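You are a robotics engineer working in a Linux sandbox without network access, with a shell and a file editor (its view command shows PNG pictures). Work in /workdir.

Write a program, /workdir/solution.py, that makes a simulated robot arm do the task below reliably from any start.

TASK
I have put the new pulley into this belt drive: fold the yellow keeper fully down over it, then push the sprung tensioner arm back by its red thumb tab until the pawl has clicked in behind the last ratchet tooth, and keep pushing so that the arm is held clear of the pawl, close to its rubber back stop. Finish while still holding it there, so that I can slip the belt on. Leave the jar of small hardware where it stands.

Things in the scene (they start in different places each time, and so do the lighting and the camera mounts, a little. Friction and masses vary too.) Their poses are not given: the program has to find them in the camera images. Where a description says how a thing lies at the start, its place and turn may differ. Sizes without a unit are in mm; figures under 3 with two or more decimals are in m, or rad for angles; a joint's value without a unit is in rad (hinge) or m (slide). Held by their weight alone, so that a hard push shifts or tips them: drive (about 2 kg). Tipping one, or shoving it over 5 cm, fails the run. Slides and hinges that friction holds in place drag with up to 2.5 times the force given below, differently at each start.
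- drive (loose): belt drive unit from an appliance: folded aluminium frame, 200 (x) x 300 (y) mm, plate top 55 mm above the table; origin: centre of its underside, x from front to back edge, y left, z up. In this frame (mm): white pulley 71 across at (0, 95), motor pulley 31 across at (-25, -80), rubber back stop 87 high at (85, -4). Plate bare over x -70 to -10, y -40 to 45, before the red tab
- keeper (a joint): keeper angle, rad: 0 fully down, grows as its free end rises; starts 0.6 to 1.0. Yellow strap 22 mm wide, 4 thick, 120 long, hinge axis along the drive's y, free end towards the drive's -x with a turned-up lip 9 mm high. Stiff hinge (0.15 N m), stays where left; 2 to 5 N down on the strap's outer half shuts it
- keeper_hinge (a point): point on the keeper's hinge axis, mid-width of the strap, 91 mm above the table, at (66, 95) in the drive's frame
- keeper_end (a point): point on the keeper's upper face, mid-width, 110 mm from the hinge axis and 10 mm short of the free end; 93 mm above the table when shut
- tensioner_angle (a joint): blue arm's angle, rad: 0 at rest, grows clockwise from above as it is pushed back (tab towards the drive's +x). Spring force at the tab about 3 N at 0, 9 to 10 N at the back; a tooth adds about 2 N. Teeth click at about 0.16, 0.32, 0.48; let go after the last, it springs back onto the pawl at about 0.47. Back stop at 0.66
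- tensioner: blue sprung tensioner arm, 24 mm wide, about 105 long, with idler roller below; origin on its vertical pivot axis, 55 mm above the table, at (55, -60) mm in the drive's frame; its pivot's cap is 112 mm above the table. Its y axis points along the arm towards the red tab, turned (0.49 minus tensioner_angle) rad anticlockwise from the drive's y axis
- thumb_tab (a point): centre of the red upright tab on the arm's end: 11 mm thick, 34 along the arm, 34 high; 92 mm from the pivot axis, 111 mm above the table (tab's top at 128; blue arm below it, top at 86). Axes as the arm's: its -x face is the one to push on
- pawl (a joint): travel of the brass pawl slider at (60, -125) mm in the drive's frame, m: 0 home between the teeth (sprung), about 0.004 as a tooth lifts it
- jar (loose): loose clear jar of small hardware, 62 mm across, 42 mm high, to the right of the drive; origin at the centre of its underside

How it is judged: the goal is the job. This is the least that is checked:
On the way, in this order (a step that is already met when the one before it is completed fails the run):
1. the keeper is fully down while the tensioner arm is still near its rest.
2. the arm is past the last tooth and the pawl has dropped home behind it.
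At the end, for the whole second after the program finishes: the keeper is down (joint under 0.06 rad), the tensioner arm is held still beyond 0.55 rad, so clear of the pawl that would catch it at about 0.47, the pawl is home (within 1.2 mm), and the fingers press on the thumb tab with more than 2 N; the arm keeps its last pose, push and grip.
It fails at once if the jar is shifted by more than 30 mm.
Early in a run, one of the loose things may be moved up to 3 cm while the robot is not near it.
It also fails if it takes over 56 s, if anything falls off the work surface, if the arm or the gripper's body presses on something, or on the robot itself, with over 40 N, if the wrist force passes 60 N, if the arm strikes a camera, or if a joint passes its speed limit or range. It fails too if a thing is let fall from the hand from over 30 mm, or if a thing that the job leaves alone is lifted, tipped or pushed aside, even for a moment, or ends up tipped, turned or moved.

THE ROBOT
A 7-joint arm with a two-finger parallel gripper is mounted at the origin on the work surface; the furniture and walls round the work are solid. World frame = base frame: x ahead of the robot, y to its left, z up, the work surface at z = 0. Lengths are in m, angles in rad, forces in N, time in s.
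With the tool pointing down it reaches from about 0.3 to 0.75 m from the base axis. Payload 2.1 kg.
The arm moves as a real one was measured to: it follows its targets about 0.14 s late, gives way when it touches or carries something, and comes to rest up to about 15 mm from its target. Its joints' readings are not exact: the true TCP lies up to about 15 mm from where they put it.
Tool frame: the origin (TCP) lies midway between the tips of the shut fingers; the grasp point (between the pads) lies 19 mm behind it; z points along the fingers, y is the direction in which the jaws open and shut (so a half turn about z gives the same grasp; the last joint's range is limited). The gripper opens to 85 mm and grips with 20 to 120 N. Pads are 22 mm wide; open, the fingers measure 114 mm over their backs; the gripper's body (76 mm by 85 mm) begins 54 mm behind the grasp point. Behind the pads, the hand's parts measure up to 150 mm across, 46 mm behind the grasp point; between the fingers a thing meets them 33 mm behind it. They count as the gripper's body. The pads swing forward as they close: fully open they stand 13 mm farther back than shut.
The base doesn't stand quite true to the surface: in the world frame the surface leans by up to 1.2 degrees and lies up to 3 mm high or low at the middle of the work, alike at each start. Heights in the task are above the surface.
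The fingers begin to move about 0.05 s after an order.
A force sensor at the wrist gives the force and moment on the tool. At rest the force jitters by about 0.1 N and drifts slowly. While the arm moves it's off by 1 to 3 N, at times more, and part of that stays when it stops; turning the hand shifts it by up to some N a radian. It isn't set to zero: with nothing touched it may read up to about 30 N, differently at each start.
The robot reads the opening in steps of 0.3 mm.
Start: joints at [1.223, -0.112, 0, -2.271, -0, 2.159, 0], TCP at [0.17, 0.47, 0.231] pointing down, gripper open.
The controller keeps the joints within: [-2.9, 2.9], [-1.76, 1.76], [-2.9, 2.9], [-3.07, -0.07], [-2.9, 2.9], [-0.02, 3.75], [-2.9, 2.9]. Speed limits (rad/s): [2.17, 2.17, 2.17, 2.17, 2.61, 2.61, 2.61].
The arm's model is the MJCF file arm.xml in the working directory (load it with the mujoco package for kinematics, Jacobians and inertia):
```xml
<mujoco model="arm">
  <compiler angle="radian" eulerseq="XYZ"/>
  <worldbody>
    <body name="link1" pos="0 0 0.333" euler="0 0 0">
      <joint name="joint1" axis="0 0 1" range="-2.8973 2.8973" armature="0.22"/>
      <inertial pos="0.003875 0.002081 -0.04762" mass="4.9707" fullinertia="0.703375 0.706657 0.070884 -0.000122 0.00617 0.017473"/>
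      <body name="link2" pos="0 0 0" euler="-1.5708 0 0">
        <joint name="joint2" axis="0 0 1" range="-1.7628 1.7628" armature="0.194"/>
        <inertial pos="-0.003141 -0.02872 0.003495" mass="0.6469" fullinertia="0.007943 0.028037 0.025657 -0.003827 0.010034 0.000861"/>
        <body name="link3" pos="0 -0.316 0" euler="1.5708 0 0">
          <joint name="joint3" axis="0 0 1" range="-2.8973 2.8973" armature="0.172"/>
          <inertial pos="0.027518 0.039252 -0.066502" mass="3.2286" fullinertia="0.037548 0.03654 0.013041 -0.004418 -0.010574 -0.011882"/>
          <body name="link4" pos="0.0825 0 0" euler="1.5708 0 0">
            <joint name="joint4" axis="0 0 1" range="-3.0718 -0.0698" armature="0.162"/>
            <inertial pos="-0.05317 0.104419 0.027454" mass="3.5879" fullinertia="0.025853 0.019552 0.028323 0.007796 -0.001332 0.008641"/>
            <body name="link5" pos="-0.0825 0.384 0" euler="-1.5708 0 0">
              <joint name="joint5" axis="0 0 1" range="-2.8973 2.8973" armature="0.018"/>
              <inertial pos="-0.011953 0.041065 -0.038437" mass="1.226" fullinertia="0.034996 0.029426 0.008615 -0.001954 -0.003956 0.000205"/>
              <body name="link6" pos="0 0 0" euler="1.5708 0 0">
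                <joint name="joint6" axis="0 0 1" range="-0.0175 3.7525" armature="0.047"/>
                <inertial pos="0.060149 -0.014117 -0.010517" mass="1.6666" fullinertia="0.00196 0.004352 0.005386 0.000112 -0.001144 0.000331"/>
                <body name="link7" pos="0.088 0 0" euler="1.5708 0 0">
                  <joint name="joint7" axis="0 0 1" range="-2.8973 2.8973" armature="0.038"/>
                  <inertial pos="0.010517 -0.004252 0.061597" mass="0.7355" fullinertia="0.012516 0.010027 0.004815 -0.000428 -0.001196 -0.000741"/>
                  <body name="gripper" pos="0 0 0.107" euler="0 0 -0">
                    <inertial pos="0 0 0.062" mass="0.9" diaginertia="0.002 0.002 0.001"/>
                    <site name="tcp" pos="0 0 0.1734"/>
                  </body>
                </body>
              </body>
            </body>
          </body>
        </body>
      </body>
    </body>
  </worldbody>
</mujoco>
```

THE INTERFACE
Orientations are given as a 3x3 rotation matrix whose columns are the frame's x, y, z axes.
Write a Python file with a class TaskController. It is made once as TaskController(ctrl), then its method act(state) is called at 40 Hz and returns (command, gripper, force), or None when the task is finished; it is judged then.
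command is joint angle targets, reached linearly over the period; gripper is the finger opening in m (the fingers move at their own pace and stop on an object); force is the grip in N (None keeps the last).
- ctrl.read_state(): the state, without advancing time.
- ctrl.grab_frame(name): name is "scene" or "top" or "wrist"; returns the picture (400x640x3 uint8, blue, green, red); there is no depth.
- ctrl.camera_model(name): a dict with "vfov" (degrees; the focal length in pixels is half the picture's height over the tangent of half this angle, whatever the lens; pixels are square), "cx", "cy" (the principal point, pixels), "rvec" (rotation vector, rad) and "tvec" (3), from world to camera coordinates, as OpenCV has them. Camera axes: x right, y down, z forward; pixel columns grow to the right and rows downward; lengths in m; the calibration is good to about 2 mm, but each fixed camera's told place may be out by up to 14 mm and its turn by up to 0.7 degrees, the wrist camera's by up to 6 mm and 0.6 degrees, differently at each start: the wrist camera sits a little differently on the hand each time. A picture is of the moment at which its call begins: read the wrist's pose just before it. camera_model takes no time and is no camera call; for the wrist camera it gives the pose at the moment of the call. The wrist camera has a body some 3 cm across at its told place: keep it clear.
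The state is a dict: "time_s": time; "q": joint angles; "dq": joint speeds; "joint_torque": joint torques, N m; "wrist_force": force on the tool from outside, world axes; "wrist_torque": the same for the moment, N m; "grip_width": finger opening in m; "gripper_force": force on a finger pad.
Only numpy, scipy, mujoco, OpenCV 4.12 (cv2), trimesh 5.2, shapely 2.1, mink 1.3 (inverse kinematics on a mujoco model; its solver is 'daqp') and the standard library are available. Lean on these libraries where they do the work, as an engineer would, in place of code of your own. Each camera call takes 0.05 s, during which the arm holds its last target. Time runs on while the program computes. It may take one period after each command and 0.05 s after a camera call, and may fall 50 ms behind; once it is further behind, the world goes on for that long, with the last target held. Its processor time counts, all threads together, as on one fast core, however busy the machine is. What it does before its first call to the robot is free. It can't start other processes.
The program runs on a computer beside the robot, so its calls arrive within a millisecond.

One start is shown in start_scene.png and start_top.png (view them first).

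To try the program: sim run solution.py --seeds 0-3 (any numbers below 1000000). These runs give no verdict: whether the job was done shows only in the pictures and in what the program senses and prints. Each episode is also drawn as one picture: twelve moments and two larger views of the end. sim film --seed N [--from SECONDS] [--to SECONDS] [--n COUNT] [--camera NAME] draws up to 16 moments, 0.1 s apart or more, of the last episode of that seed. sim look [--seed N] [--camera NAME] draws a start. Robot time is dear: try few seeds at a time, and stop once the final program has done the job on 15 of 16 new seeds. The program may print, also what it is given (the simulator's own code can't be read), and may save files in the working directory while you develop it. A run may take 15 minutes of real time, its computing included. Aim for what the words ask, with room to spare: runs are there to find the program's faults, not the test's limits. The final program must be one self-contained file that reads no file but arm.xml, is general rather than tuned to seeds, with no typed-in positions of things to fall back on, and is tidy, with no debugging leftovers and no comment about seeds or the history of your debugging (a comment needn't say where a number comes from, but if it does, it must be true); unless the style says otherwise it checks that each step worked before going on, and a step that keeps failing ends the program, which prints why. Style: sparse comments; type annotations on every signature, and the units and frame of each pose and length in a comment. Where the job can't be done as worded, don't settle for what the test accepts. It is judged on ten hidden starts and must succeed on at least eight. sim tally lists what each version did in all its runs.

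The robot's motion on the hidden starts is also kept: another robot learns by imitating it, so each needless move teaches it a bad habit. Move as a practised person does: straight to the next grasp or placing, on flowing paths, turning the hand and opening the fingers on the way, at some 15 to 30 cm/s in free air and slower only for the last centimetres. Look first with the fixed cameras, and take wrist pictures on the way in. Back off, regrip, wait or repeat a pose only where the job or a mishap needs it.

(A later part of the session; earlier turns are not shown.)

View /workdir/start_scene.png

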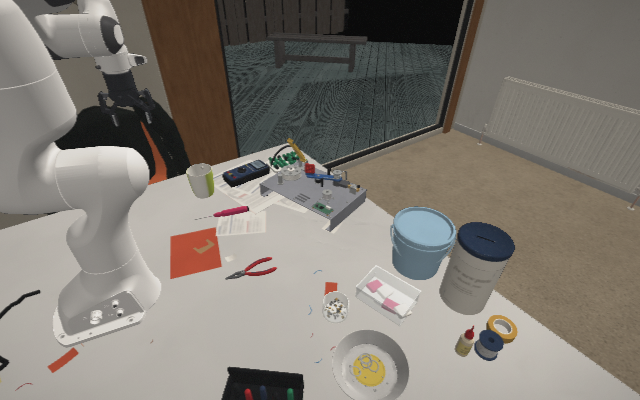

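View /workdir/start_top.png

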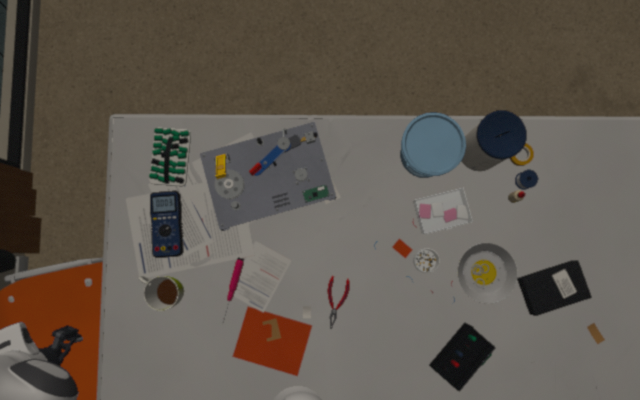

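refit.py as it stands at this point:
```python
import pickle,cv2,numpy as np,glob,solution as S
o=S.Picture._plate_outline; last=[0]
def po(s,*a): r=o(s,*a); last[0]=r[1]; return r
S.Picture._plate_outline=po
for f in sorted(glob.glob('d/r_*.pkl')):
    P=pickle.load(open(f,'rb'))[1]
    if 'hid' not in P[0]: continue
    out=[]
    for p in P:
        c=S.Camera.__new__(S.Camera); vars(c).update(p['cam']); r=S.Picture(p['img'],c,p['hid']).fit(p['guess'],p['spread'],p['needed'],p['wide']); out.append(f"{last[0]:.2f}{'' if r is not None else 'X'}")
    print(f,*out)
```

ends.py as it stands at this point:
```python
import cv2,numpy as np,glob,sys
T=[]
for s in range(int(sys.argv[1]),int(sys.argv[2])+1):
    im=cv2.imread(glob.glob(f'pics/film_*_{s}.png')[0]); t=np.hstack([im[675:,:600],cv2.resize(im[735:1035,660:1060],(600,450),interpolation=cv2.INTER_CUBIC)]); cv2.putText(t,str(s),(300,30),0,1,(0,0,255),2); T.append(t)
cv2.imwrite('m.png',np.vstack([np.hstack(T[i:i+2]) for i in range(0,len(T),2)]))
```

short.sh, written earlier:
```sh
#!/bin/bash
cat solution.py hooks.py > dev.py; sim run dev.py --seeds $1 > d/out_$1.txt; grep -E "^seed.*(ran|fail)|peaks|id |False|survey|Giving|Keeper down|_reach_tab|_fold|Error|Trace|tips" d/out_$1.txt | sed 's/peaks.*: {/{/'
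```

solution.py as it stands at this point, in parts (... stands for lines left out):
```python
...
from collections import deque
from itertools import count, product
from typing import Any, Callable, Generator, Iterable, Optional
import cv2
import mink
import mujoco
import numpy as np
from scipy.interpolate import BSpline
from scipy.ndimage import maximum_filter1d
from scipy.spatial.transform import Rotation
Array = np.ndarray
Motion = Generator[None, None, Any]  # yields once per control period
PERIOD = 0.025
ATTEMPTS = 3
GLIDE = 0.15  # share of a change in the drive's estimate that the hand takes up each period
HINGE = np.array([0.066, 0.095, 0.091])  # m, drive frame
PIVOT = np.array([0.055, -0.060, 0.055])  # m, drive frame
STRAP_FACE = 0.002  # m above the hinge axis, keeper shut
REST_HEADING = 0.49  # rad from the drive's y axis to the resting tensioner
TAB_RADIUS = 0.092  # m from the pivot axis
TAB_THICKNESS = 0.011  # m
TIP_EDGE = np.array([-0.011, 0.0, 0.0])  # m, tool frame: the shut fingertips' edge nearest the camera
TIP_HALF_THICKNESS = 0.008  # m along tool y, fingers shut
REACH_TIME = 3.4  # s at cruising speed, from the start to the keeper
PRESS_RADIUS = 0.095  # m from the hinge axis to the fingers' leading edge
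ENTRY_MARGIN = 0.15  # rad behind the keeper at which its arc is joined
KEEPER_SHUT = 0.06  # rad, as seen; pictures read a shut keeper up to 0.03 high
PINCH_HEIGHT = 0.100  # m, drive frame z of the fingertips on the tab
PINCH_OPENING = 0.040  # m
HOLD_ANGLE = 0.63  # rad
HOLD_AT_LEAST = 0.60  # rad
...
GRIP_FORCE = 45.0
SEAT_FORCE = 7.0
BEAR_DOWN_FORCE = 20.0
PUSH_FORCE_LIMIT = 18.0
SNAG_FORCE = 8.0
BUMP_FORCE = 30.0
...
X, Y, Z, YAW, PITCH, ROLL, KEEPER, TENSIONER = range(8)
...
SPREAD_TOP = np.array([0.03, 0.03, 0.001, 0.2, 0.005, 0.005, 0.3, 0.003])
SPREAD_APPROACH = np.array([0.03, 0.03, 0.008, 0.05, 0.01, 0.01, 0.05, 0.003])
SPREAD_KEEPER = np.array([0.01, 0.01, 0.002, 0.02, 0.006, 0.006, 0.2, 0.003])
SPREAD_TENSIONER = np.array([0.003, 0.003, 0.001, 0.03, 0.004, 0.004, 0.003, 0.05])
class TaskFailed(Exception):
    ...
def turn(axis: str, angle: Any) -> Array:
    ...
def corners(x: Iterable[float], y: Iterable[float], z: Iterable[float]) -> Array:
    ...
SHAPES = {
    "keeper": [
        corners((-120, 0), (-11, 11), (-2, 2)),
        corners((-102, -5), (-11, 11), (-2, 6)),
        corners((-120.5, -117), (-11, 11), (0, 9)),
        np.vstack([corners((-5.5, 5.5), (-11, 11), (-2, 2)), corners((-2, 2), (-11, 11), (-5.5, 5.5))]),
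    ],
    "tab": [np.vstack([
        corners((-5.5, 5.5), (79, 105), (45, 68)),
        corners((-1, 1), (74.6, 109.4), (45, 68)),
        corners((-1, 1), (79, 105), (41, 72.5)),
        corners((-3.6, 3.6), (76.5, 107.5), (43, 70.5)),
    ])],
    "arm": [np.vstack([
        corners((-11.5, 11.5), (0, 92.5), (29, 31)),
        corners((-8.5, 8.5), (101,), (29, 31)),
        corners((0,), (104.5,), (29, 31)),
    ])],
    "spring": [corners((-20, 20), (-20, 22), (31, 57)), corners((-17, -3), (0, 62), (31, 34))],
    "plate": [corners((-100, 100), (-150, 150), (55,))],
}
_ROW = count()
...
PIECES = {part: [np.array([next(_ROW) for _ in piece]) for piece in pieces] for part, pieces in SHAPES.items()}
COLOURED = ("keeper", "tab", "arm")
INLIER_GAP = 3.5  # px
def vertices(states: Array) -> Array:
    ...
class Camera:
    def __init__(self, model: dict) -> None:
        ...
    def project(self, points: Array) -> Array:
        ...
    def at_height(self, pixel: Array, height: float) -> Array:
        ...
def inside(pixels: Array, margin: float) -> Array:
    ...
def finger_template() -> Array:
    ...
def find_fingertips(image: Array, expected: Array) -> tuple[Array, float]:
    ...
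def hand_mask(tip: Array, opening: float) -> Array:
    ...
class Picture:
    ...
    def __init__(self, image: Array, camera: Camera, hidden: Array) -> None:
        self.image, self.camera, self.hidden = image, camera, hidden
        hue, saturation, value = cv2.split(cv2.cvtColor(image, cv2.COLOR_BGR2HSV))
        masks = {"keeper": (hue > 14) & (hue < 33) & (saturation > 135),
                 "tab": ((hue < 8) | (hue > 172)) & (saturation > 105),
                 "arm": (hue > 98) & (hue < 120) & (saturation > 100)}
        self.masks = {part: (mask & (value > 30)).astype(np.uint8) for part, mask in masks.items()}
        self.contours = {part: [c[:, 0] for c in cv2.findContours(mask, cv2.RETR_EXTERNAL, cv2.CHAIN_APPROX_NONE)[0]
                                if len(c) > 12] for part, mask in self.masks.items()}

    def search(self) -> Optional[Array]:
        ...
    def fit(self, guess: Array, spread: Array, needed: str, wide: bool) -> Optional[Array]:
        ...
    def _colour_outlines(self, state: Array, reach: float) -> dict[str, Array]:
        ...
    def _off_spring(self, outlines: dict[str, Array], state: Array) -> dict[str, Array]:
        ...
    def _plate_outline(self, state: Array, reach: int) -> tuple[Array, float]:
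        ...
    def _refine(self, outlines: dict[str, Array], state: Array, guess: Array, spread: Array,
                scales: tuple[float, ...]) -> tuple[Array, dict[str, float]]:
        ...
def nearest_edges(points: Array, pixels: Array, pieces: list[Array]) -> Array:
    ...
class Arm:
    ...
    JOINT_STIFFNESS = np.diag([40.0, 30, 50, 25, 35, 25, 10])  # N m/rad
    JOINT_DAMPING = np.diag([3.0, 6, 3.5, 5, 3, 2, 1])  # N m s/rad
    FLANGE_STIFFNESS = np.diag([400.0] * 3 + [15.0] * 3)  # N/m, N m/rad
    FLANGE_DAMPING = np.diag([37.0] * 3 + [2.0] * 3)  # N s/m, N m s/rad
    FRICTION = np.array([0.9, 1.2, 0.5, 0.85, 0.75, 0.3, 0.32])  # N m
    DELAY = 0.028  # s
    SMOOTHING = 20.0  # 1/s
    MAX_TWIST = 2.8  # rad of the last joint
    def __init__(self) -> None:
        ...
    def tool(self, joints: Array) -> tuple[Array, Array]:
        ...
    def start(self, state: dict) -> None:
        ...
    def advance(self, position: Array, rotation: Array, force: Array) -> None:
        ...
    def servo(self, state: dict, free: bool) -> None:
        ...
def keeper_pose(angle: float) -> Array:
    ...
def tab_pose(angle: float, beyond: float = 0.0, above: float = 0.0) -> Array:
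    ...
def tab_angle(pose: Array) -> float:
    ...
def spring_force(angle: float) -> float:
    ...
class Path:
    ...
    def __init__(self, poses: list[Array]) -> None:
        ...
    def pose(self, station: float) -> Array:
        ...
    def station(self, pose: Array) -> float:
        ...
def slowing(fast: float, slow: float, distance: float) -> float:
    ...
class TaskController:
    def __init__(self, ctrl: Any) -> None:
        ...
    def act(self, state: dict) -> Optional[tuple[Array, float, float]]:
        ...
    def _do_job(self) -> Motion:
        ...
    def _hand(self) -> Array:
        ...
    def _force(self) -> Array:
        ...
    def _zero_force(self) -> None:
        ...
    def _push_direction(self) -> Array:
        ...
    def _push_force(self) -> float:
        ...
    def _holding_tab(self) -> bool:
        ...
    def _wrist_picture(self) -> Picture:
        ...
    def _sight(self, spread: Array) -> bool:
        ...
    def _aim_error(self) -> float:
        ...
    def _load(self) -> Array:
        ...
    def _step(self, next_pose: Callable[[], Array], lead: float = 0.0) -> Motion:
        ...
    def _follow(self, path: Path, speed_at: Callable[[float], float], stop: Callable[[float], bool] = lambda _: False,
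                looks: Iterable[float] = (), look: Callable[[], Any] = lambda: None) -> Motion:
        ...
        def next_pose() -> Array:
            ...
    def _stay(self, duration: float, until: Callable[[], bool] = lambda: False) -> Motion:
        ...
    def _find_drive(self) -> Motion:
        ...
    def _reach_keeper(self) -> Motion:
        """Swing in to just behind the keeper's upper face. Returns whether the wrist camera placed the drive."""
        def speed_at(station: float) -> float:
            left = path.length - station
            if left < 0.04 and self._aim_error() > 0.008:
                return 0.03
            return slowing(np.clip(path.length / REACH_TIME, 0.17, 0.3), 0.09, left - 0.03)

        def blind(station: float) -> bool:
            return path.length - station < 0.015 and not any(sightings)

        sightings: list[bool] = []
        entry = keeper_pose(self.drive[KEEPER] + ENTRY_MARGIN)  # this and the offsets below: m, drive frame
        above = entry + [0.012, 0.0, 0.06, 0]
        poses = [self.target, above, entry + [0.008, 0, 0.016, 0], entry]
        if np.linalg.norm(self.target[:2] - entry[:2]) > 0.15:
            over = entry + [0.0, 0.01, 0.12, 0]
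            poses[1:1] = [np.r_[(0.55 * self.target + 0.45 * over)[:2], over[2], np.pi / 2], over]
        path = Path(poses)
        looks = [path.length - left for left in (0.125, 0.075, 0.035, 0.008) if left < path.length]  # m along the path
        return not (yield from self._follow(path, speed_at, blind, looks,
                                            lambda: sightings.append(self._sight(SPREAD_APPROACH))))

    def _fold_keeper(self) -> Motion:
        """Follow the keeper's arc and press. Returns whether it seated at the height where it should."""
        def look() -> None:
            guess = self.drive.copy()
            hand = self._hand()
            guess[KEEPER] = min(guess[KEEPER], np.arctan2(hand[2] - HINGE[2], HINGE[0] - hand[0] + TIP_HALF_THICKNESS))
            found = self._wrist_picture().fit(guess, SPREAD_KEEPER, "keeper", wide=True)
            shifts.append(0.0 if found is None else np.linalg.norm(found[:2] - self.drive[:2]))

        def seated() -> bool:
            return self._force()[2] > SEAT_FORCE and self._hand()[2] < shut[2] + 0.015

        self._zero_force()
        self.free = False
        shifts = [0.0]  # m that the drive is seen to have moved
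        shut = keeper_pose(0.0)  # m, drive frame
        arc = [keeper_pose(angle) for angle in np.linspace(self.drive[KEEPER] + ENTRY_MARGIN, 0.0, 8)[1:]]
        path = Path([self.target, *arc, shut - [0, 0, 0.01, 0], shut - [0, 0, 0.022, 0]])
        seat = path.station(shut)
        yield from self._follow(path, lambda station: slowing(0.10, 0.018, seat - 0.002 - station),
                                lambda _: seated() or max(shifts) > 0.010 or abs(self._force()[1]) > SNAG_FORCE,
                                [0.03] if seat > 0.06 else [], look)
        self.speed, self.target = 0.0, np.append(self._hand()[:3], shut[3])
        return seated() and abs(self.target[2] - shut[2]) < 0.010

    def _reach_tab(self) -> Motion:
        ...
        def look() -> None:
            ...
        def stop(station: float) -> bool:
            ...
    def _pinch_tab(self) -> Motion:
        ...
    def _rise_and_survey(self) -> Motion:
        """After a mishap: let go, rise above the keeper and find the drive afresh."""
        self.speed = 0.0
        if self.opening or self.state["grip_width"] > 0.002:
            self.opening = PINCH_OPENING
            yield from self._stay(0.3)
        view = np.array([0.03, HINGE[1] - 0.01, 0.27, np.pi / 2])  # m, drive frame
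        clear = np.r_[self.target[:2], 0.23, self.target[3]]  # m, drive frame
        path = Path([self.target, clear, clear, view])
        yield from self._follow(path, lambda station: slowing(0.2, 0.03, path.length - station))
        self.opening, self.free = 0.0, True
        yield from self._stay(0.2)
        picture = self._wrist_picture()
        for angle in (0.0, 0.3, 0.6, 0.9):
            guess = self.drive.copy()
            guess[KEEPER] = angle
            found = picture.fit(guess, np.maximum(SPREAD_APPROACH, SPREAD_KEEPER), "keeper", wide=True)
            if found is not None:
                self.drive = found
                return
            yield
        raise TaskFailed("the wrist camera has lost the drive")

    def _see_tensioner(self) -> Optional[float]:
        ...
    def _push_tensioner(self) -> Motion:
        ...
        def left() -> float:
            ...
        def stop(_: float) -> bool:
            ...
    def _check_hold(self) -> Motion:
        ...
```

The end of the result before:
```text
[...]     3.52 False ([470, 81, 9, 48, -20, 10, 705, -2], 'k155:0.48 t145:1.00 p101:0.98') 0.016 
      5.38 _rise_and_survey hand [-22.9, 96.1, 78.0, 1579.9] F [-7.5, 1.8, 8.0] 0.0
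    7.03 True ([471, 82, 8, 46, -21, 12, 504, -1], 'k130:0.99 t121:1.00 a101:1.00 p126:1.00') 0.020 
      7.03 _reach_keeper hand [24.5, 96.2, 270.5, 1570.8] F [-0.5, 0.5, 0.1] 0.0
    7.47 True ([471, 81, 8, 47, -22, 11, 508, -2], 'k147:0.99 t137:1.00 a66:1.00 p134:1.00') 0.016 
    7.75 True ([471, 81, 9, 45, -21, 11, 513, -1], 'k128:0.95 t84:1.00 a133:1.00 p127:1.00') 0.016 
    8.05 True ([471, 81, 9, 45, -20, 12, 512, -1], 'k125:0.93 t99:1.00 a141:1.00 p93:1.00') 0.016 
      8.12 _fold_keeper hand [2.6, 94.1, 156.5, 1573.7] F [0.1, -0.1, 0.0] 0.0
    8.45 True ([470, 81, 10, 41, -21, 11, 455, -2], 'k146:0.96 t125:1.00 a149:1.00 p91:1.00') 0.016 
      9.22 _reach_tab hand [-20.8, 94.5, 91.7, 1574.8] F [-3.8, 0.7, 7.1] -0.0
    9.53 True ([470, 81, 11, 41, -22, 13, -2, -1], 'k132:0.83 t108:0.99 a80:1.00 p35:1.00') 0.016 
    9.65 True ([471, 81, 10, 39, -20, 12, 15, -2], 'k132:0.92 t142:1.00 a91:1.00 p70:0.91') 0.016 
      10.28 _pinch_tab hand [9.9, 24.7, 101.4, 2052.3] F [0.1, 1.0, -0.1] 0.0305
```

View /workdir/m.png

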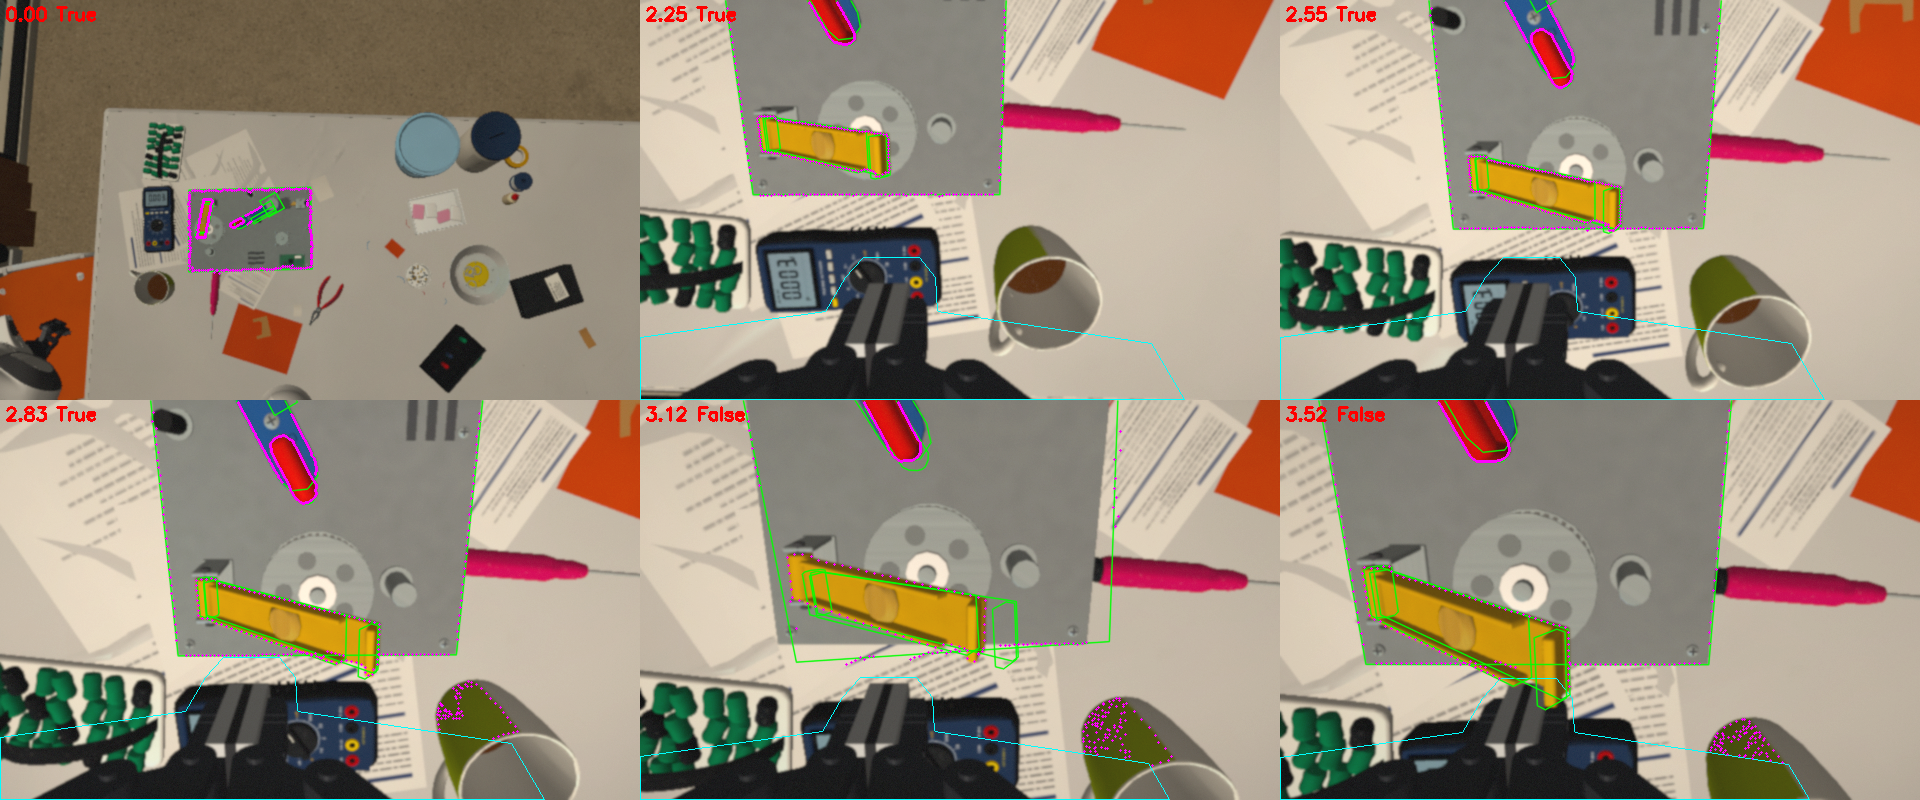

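```bash
cd /workdir; python - <<'E'
s=open('solution.py').read()
def rep(a,b):
    global s
    assert s.count(a)==1,a
    s=s.replace(a,b)
rep("(hue < 33)","(hue < 28)")
rep('''            guess = self.drive.copy()
            hand = self._hand()
            guess[KEEPER] = min(guess[KEEPER], np.arctan2(hand[2] - HINGE[2], HINGE[0] - hand[0] + TIP_HALF_THICKNESS))
            found = self._wrist_picture().fit(guess, SPREAD_KEEPER, "keeper", wide=True)
            shifts.append(0.0 if found is None else np.linalg.norm(found[:2] - self.drive[:2]))
''','''            nonlocal astray
            hand = self._hand()
            pressed_to = np.arctan2(hand[2] - HINGE[2], HINGE[0] - hand[0] + TIP_HALF_THICKNESS)
            self.drive[KEEPER] = min(self.drive[KEEPER], pressed_to)
            if self._sight(SPREAD_KEEPER):
                moved = (self.drive[:3] - self.frame[:3]) @ turn("z", self.frame[YAW])  # m, drive frame
                astray = moved[0] > 0.012 or abs(moved[1]) > 0.014
''')
rep("        shifts = [0.0]  # m that the drive is seen to have moved\n","        astray = False  # the drive has been moved so that the fingers are off the strap\n")
rep("seated() or max(shifts) > 0.010 or","seated() or astray or")
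rep('''        self.speed, self.target = 0.0, np.append(self._hand()[:3], shut[3])
''','''        if astray:
            self.frame = self.drive.copy()
        self.speed, self.target = 0.0, np.append(self._hand()[:3], shut[3])
''')
rep('''        arc = [keeper_pose''','''        arc = [keeper_pose''')
open('solution.py','w').write(s)
E
python - <<'E'
import pickle,cv2,numpy as np
p=pickle.load(open('/workdir/d/r_-5_-2_-1.pkl','rb'))[1][4]; h=cv2.cvtColor(p['img'],cv2.COLOR_BGR2HSV); print('mug',np.percentile(h[305:350,450:490,0],[1,50,99]),'keeper',np.percentile(h[185:225,200:320,0],[1,50,99]))
E
python refit.py; awk 'length>120' solution.py; ./short.sh 109-110; grep -E "^    3\.|^    2\.[89]" d/out_109-110.txt
```

```text
mug [20. 33. 33.] keeper [19. 21. 26.]
d/r_-0_-2_-10.pkl 1.00 1.00 0.98 0.90 0.88 0.98 1.00 0.97 1.00 1.00 0.94
d/r_-0_0_6.pkl 1.00 1.00 0.97 0.92 0.90 0.99 1.00 0.77 0.98 0.98 0.97
d/r_-4_-2_-5.pkl 1.00 1.00 0.98 0.89 0.86 1.00 0.98 0.91 0.85 0.92 1.00 0.98 1.00 1.00 1.00
d/r_-4_9_1.pkl 1.00 1.00 0.96 0.91 0.94 1.00 1.00 1.00 1.00 1.00 0.96
d/r_-5_-2_-1.pkl 1.00 1.00 0.99 0.94 0.96 0.90 1.00 1.00 0.98 0.87 0.90 0.97 0.99 1.00 1.00 0.97
d/r_-8_-1_-2.pkl 1.00 1.00 1.00 0.94 0.87 0.92 1.00 0.98 0.98 1.00 1.00
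d/r_1_-7_-3.pkl 1.00 1.00 1.00 0.94 0.87 0.90 1.00 1.00 0.98 0.98 0.09X 0.13X 0.18X 0.23X 0.97 0.97 0.98
d/r_2_-7_1.pkl 1.00 1.00 1.00 0.94 0.86 0.91 1.00 1.00 0.98 1.00 1.00
d/r_2_-8_-2.pkl 1.00 1.00 1.00 0.98 0.91 0.90 0.94 0.97 1.00 1.00 1.00
d/r_2_12_7.pkl 1.00 1.00 1.00 0.94 0.87 0.94 1.00 0.99 0.98 0.98 0.95
d/r_3_0_0.pkl 1.00 1.00 1.00 0.96 0.87 0.93 1.00 0.99 0.98 1.00 0.97
d/r_4_7_-12.pkl 1.00 1.00 0.96 0.93 0.89 0.99 0.98 1.00 1.00 1.00 0.94
seed 109: ran (9.15 s)
  {'wrist_N': 22.36, 'joint_speed': 0.54}
    id -4_3_-8
      3.27 _fold_keeper hand [25.1, 93.8, 179.0, 1571.0] F [-0.1, -0.0, -0.7] 0.0
      4.75 _reach_tab hand [-16.7, 93.9, 92.1, 1576.9] F [-1.8, 0.2, 10.9] -0.0
    Keeper down; holding the tensioner at 0.63 rad with 10 N.
    tips [265. 266.] 0.9 q7 min -2.0
seed 110: ran (9.02 s)
  {'wrist_N': 22.3, 'joint_speed': 0.53}
    id -5_-2_-1
      3.20 _fold_keeper hand [13.2, 104.7, 172.6, 1570.7] F [-0.8, 0.1, -0.7] 0.0
      4.60 _reach_tab hand [-19.6, 95.7, 91.1, 1577.8] F [-5.2, 1.0, 12.8] 0.0
    Keeper down; holding the tensioner at 0.64 rad with 9 N.
    tips [248. 284.] 0.96 q7 min -1.9
    2.90 True ([442, 104, 8, 196, -22, 9, 852, -1], 'k137:0.95 t147:1.00 a76:1.00 p118:1.00') 0.016 
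    3.20 True ([447, 104, 8, 194, -21, 10, 851, -2], 'k132:0.92 t84:1.00 a82:1.00 p95:1.00') 0.016 
    3.60 True ([432, 97, 8, 194, -21, 9, 834, -2], 'k111:1.00 t99:1.00 a82:1.00 p92:1.00') 0.016 
    2.83 True ([457, 108, 11, 47, -21, 10, 703, -2], 'k152:0.97 t154:1.00 a148:1.00 p118:1.00') 0.020 
    3.12 True ([471, 82, 9, 48, -22, 11, 706, -2], 'k125:0.95 t133:1.00 p110:1.00') 0.012 
    3.55 True ([471, 81, 9, 45, -23, 11, 667, -2], 'k134:0.99 t110:1.00 a125:1.00 p94:1.00') 0.016
```

```bash
cd /workdir; python - <<'E'
s=open('solution.py').read()
def rep(a,b):
    global s
    assert s.count(a)==1,a
    s=s.replace(a,b)
rep('''        def seated() -> bool:
''','''        def speed_at(station: float) -> float:
            return slowing(0.02 if self._aim_error() > 0.008 else 0.10, 0.018, seat - 0.002 - station)

        def seated() -> bool:
''')
rep('''        yield from self._follow(path, lambda station: slowing(0.10, 0.018, seat - 0.002 - station),
                                lambda _: seated() or astray or abs(self._force()[1]) > SNAG_FORCE,
''','''        yield from self._follow(path, speed_at, lambda _: seated() or astray or abs(self._force()[1]) > SNAG_FORCE,
''')
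open('solution.py','w').write(s)
E
awk 'length>120' solution.py; sim run solution.py --seeds 200-207 | grep -vE "drawn|printed"; python ends.py 200 207
```

View /workdir/m.png

```text
seed 200: ran (9.67 s)
  peaks (forces smoothed over 0.04 s; joint_speed as a share of its limit): {'wrist_N': 21.96, 'joint_speed': 0.52}
    Keeper down; holding the tensioner at 0.64 rad with 9 N.
seed 201: ran (9.72 s)
  peaks (forces smoothed over 0.04 s; joint_speed as a share of its limit): {'wrist_N': 21.45, 'joint_speed': 0.52}
    Keeper down; holding the tensioner at 0.63 rad with 7 N.
seed 202: ran (9.27 s)
  peaks (forces smoothed over 0.04 s; joint_speed as a share of its limit): {'wrist_N': 21.94, 'joint_speed': 0.52}
    Keeper down; holding the tensioner at 0.63 rad with 8 N.
seed 203: ran (8.97 s)
  peaks (forces smoothed over 0.04 s; joint_speed as a share of its limit): {'wrist_N': 22.09, 'joint_speed': 0.52}
    Keeper down; holding the tensioner at 0.63 rad with 9 N.
seed 204: ran (9.32 s)
  peaks (forces smoothed over 0.04 s; joint_speed as a share of its limit): {'wrist_N': 21.87, 'joint_speed': 0.51}
    Keeper down; holding the tensioner at 0.63 rad with 9 N.
seed 205: ran (9.55 s)
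  peaks (forces smoothed over 0.04 s; joint_speed as a share of its limit): {'wrist_N': 22.29, 'joint_speed': 0.55}
    Keeper down; holding the tensioner at 0.63 rad with 9 N.
seed 206: ran (9.82 s)
  peaks (forces smoothed over 0.04 s; joint_speed as a share of its limit): {'wrist_N': 22.28, 'joint_speed': 0.51}
    Keeper down; holding the tensioner at 0.63 rad with 9 N.
seed 207: ran (9.8 s)
  peaks (forces smoothed over 0.04 s; joint_speed as a share of its limit): {'wrist_N': 21.73, 'joint_speed': 0.53}
    Keeper down; holding the tensioner at 0.64 rad with 8 N.
8 run
```

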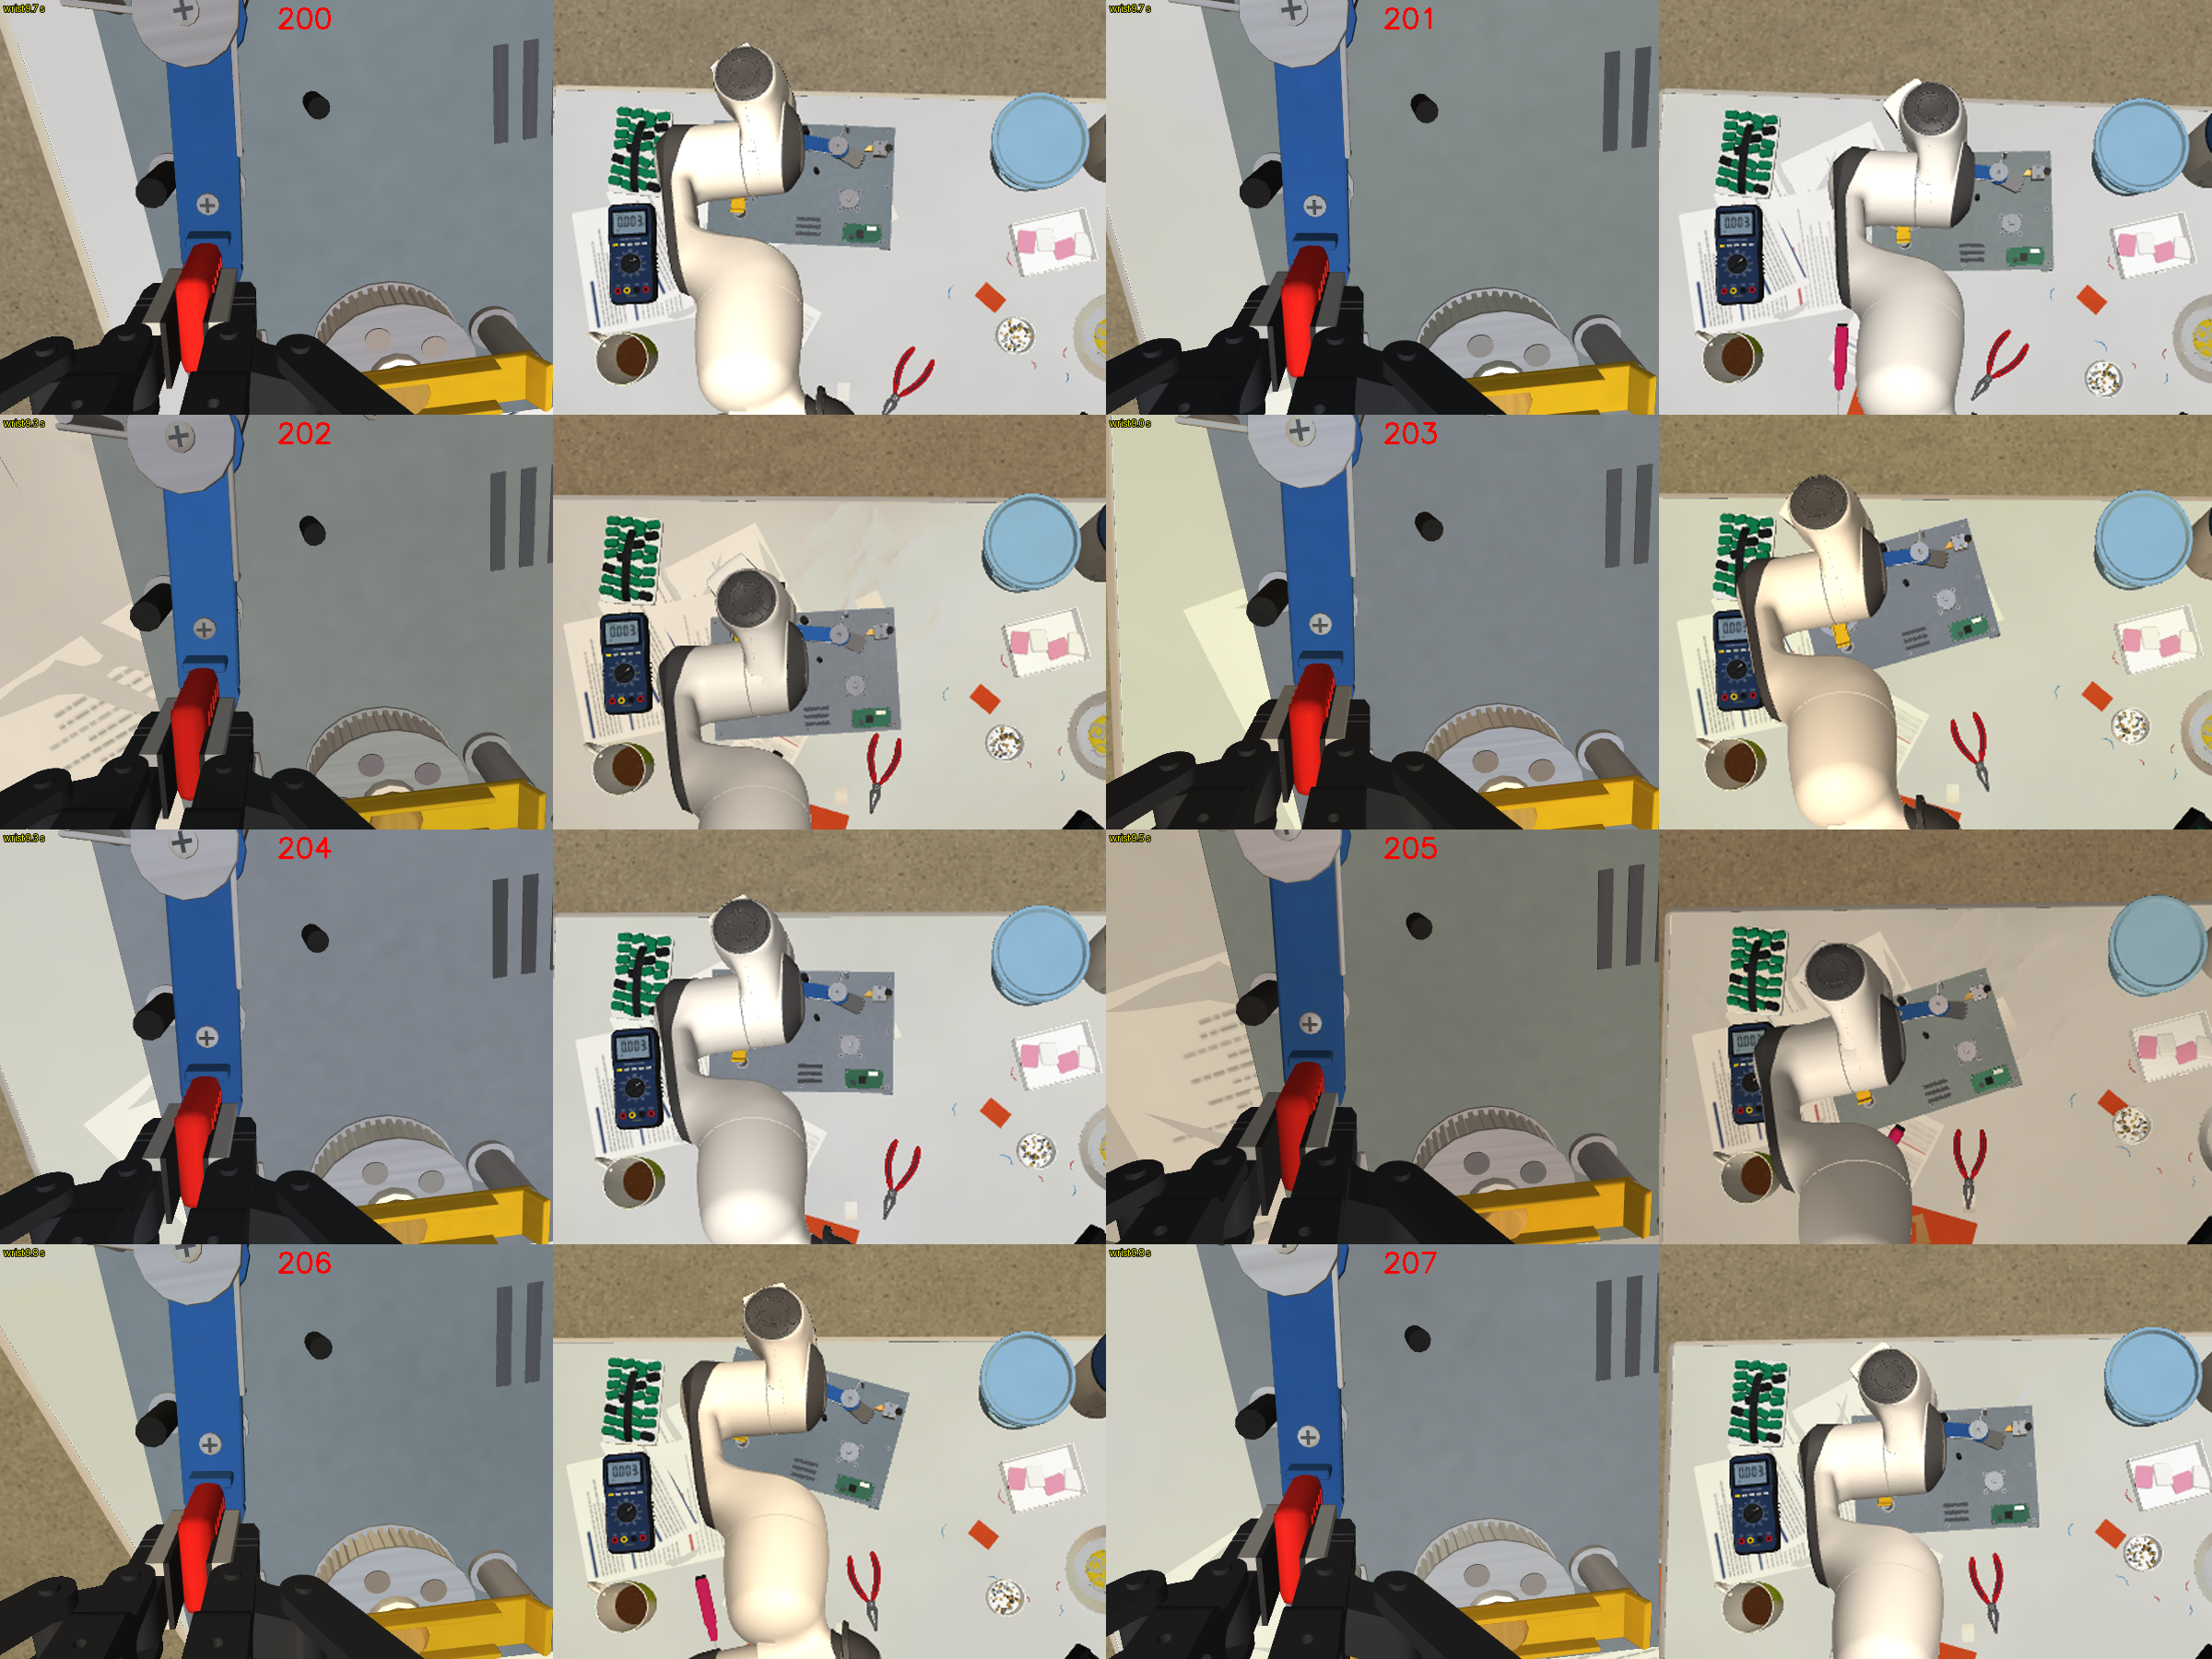

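```bash
cd /workdir; sim run solution.py --seeds 208-215 | grep -vE "drawn|printed"; python ends.py 208 215; sim tally | tail -2; python - <<'E'
import ast
t=ast.parse(open('/workdir/solution.py').read())
print([f.name for f in ast.walk(t) if isinstance(f,ast.FunctionDef) and (f.returns is None or any(a.annotation is None and a.arg!='self' for a in f.args.args))])
E
grep -niE "seed|debug|pickle" solution.py
```

View /workdir/m.png

```text
seed 208: ran (9.95 s, 0.07 s of it while the program computed)
  peaks (forces smoothed over 0.04 s; joint_speed as a share of its limit): {'wrist_N': 22.01, 'joint_speed': 0.51}
    Keeper down; holding the tensioner at 0.64 rad with 9 N.
seed 209: ran (9.68 s, 0.16 s of it while the program computed)
  peaks (forces smoothed over 0.04 s; joint_speed as a share of its limit): {'wrist_N': 22.35, 'joint_speed': 0.52}
    Keeper down; holding the tensioner at 0.63 rad with 8 N.
seed 210: ran (9.5 s, 0.17 s of it while the program computed)
  peaks (forces smoothed over 0.04 s; joint_speed as a share of its limit): {'wrist_N': 22.52, 'joint_speed': 0.52}
    Keeper down; holding the tensioner at 0.64 rad with 9 N.
seed 211: ran (9.66 s, 0.18 s of it while the program computed)
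  peaks (forces smoothed over 0.04 s; joint_speed as a share of its limit): {'wrist_N': 22.01, 'joint_speed': 0.55}
    Keeper down; holding the tensioner at 0.63 rad with 8 N.
seed 212: ran (9.55 s)
  peaks (forces smoothed over 0.04 s; joint_speed as a share of its limit): {'wrist_N': 22.11, 'joint_speed': 0.55}
    Keeper down; holding the tensioner at 0.63 rad with 9 N.
seed 213: ran (9.67 s)
  peaks (forces smoothed over 0.04 s; joint_speed as a share of its limit): {'wrist_N': 21.58, 'joint_speed': 0.5}
    Keeper down; holding the tensioner at 0.63 rad with 9 N.
seed 214: ran (9.32 s)
  peaks (forces smoothed over 0.04 s; joint_speed as a share of its limit): {'wrist_N': 22.14, 'joint_speed': 0.53}
    Keeper down; holding the tensioner at 0.63 rad with 10 N.
seed 215: ran (9.17 s)
  peaks (forces smoothed over 0.04 s; joint_speed as a share of its limit): {'wrist_N': 21.93, 'joint_speed': 0.52}
    Keeper down; holding the tensioner at 0.63 rad with 8 N.
8 run
version 13, dev.py: 2 runs, on seeds 109-110; peak wrist force 22 N, highest fall 0 mm, largest shift of a thing to be left alone 0 mm
version 14, solution.py as it stands: 16 runs, on seeds 200-215; peak wrist force 22 N, highest fall 0 mm, largest shift of a thing to be left alone 0 mm
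[]
```

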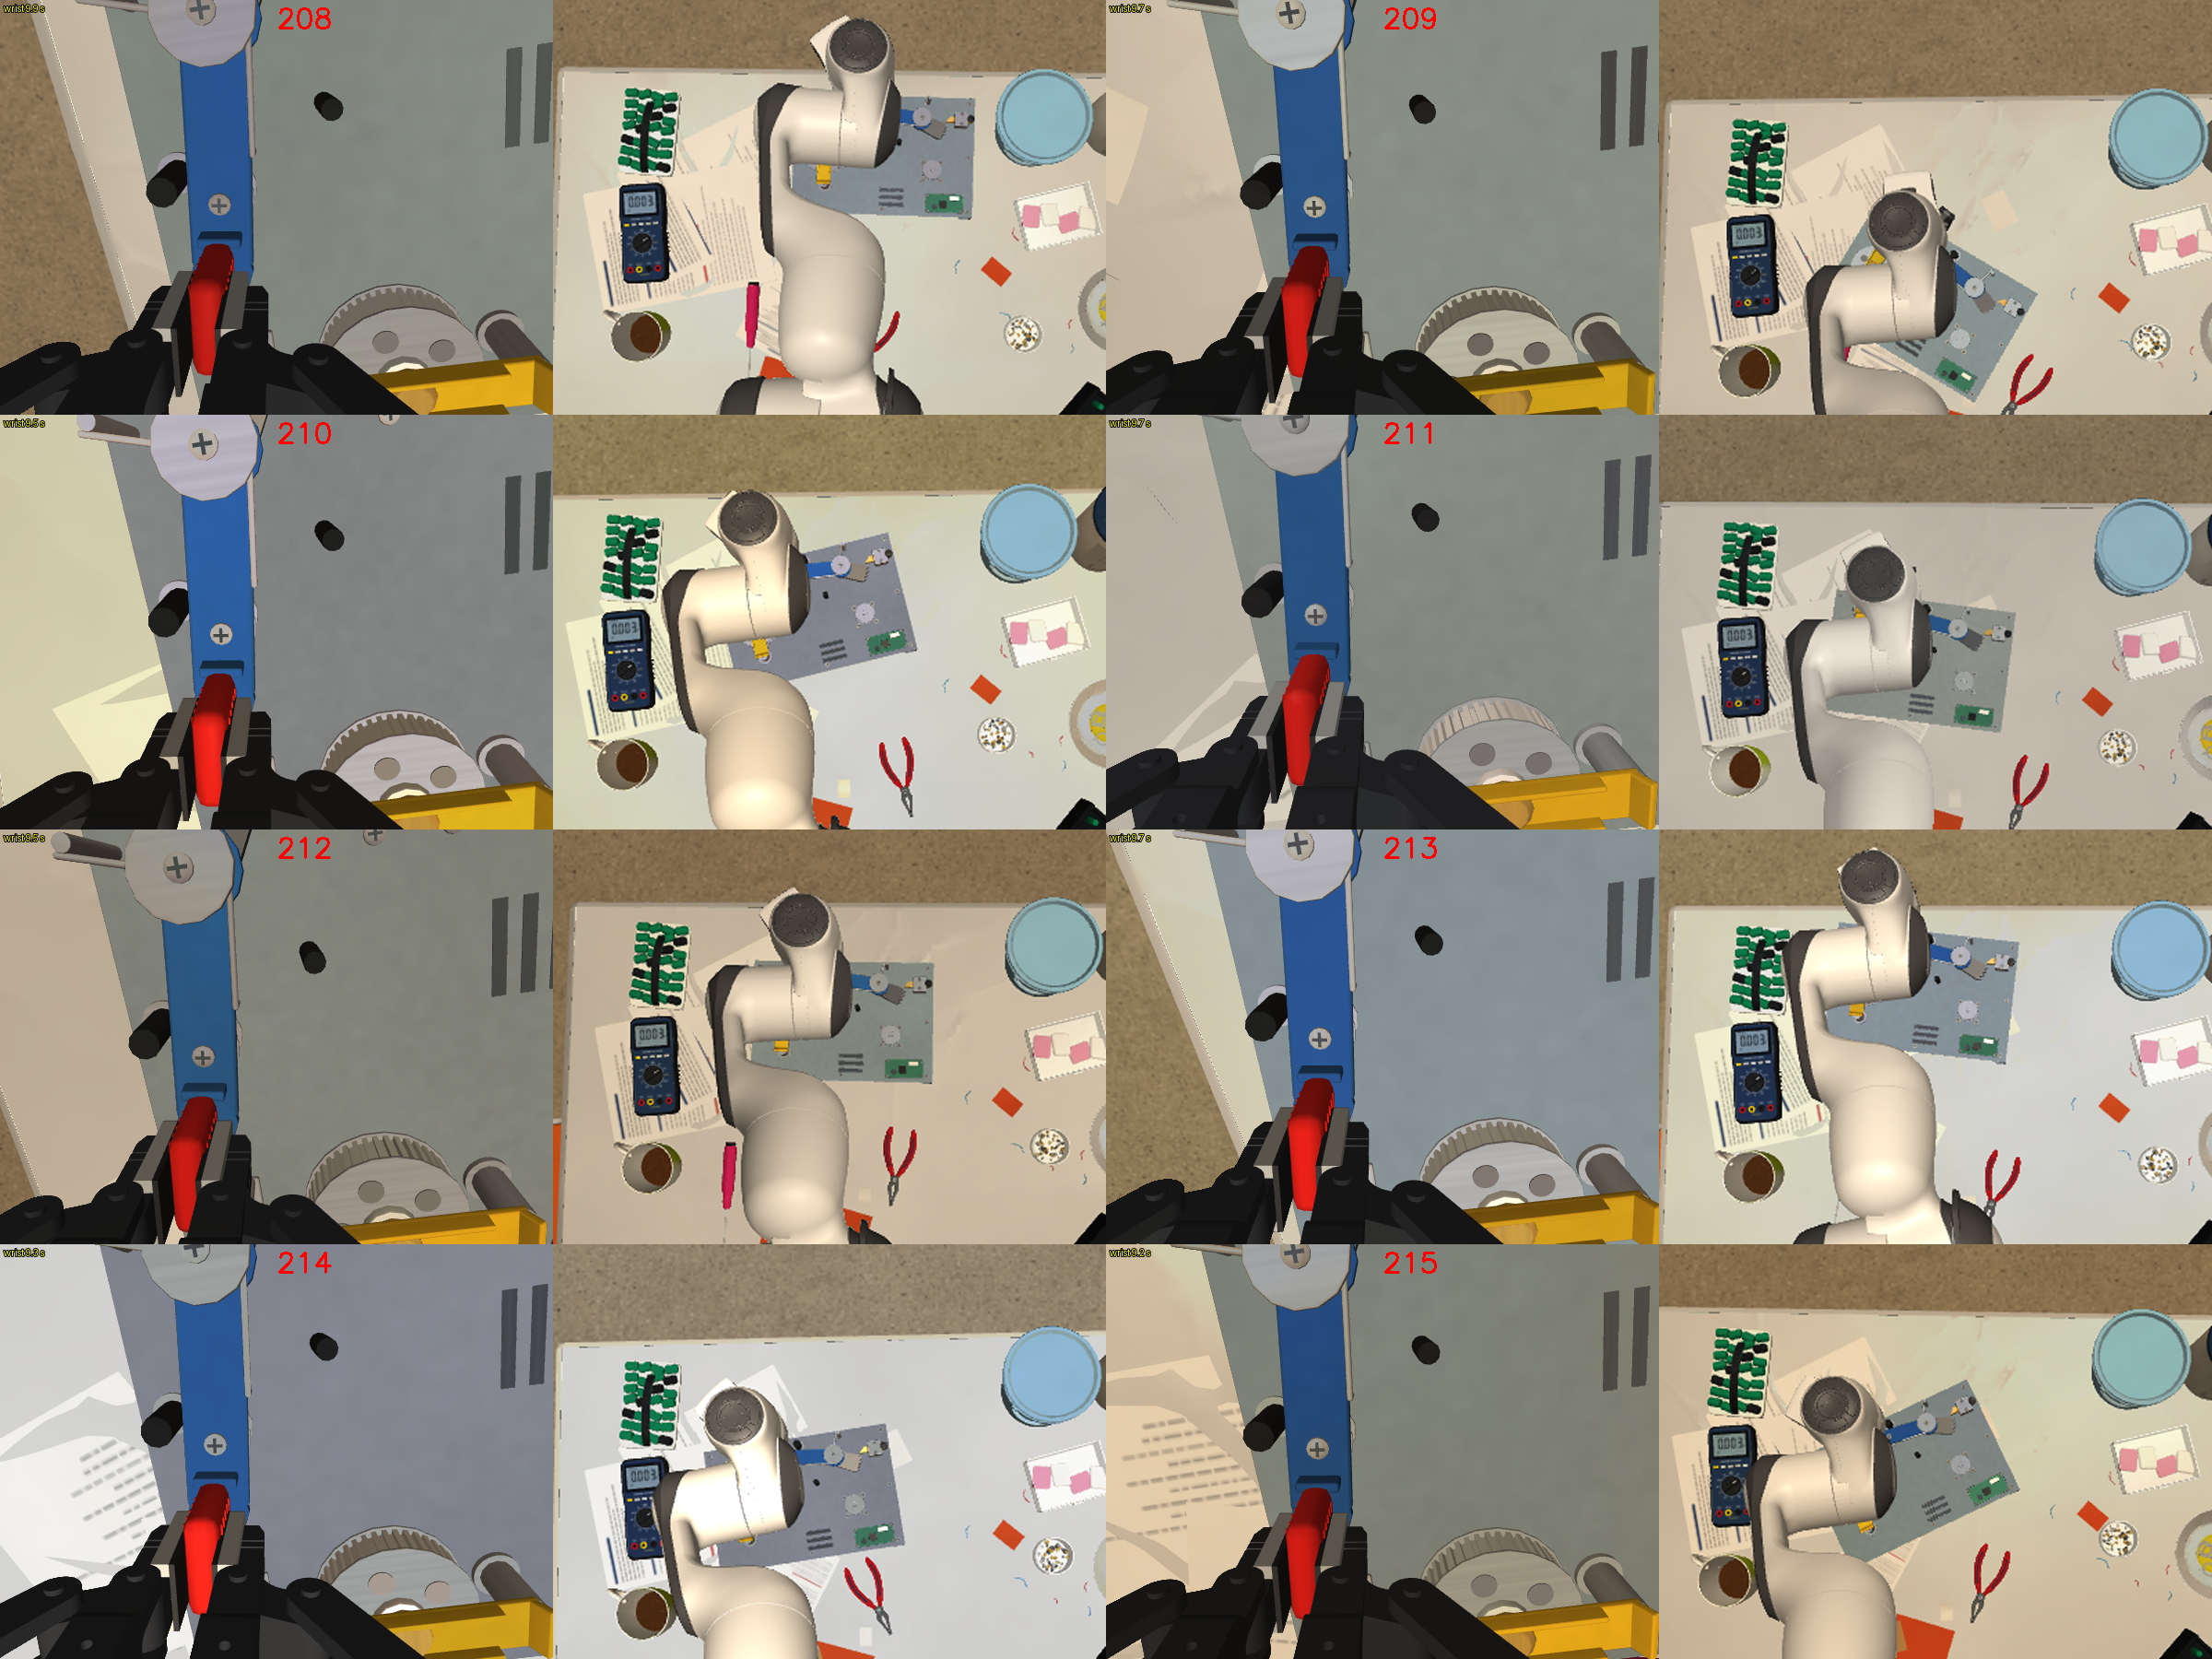

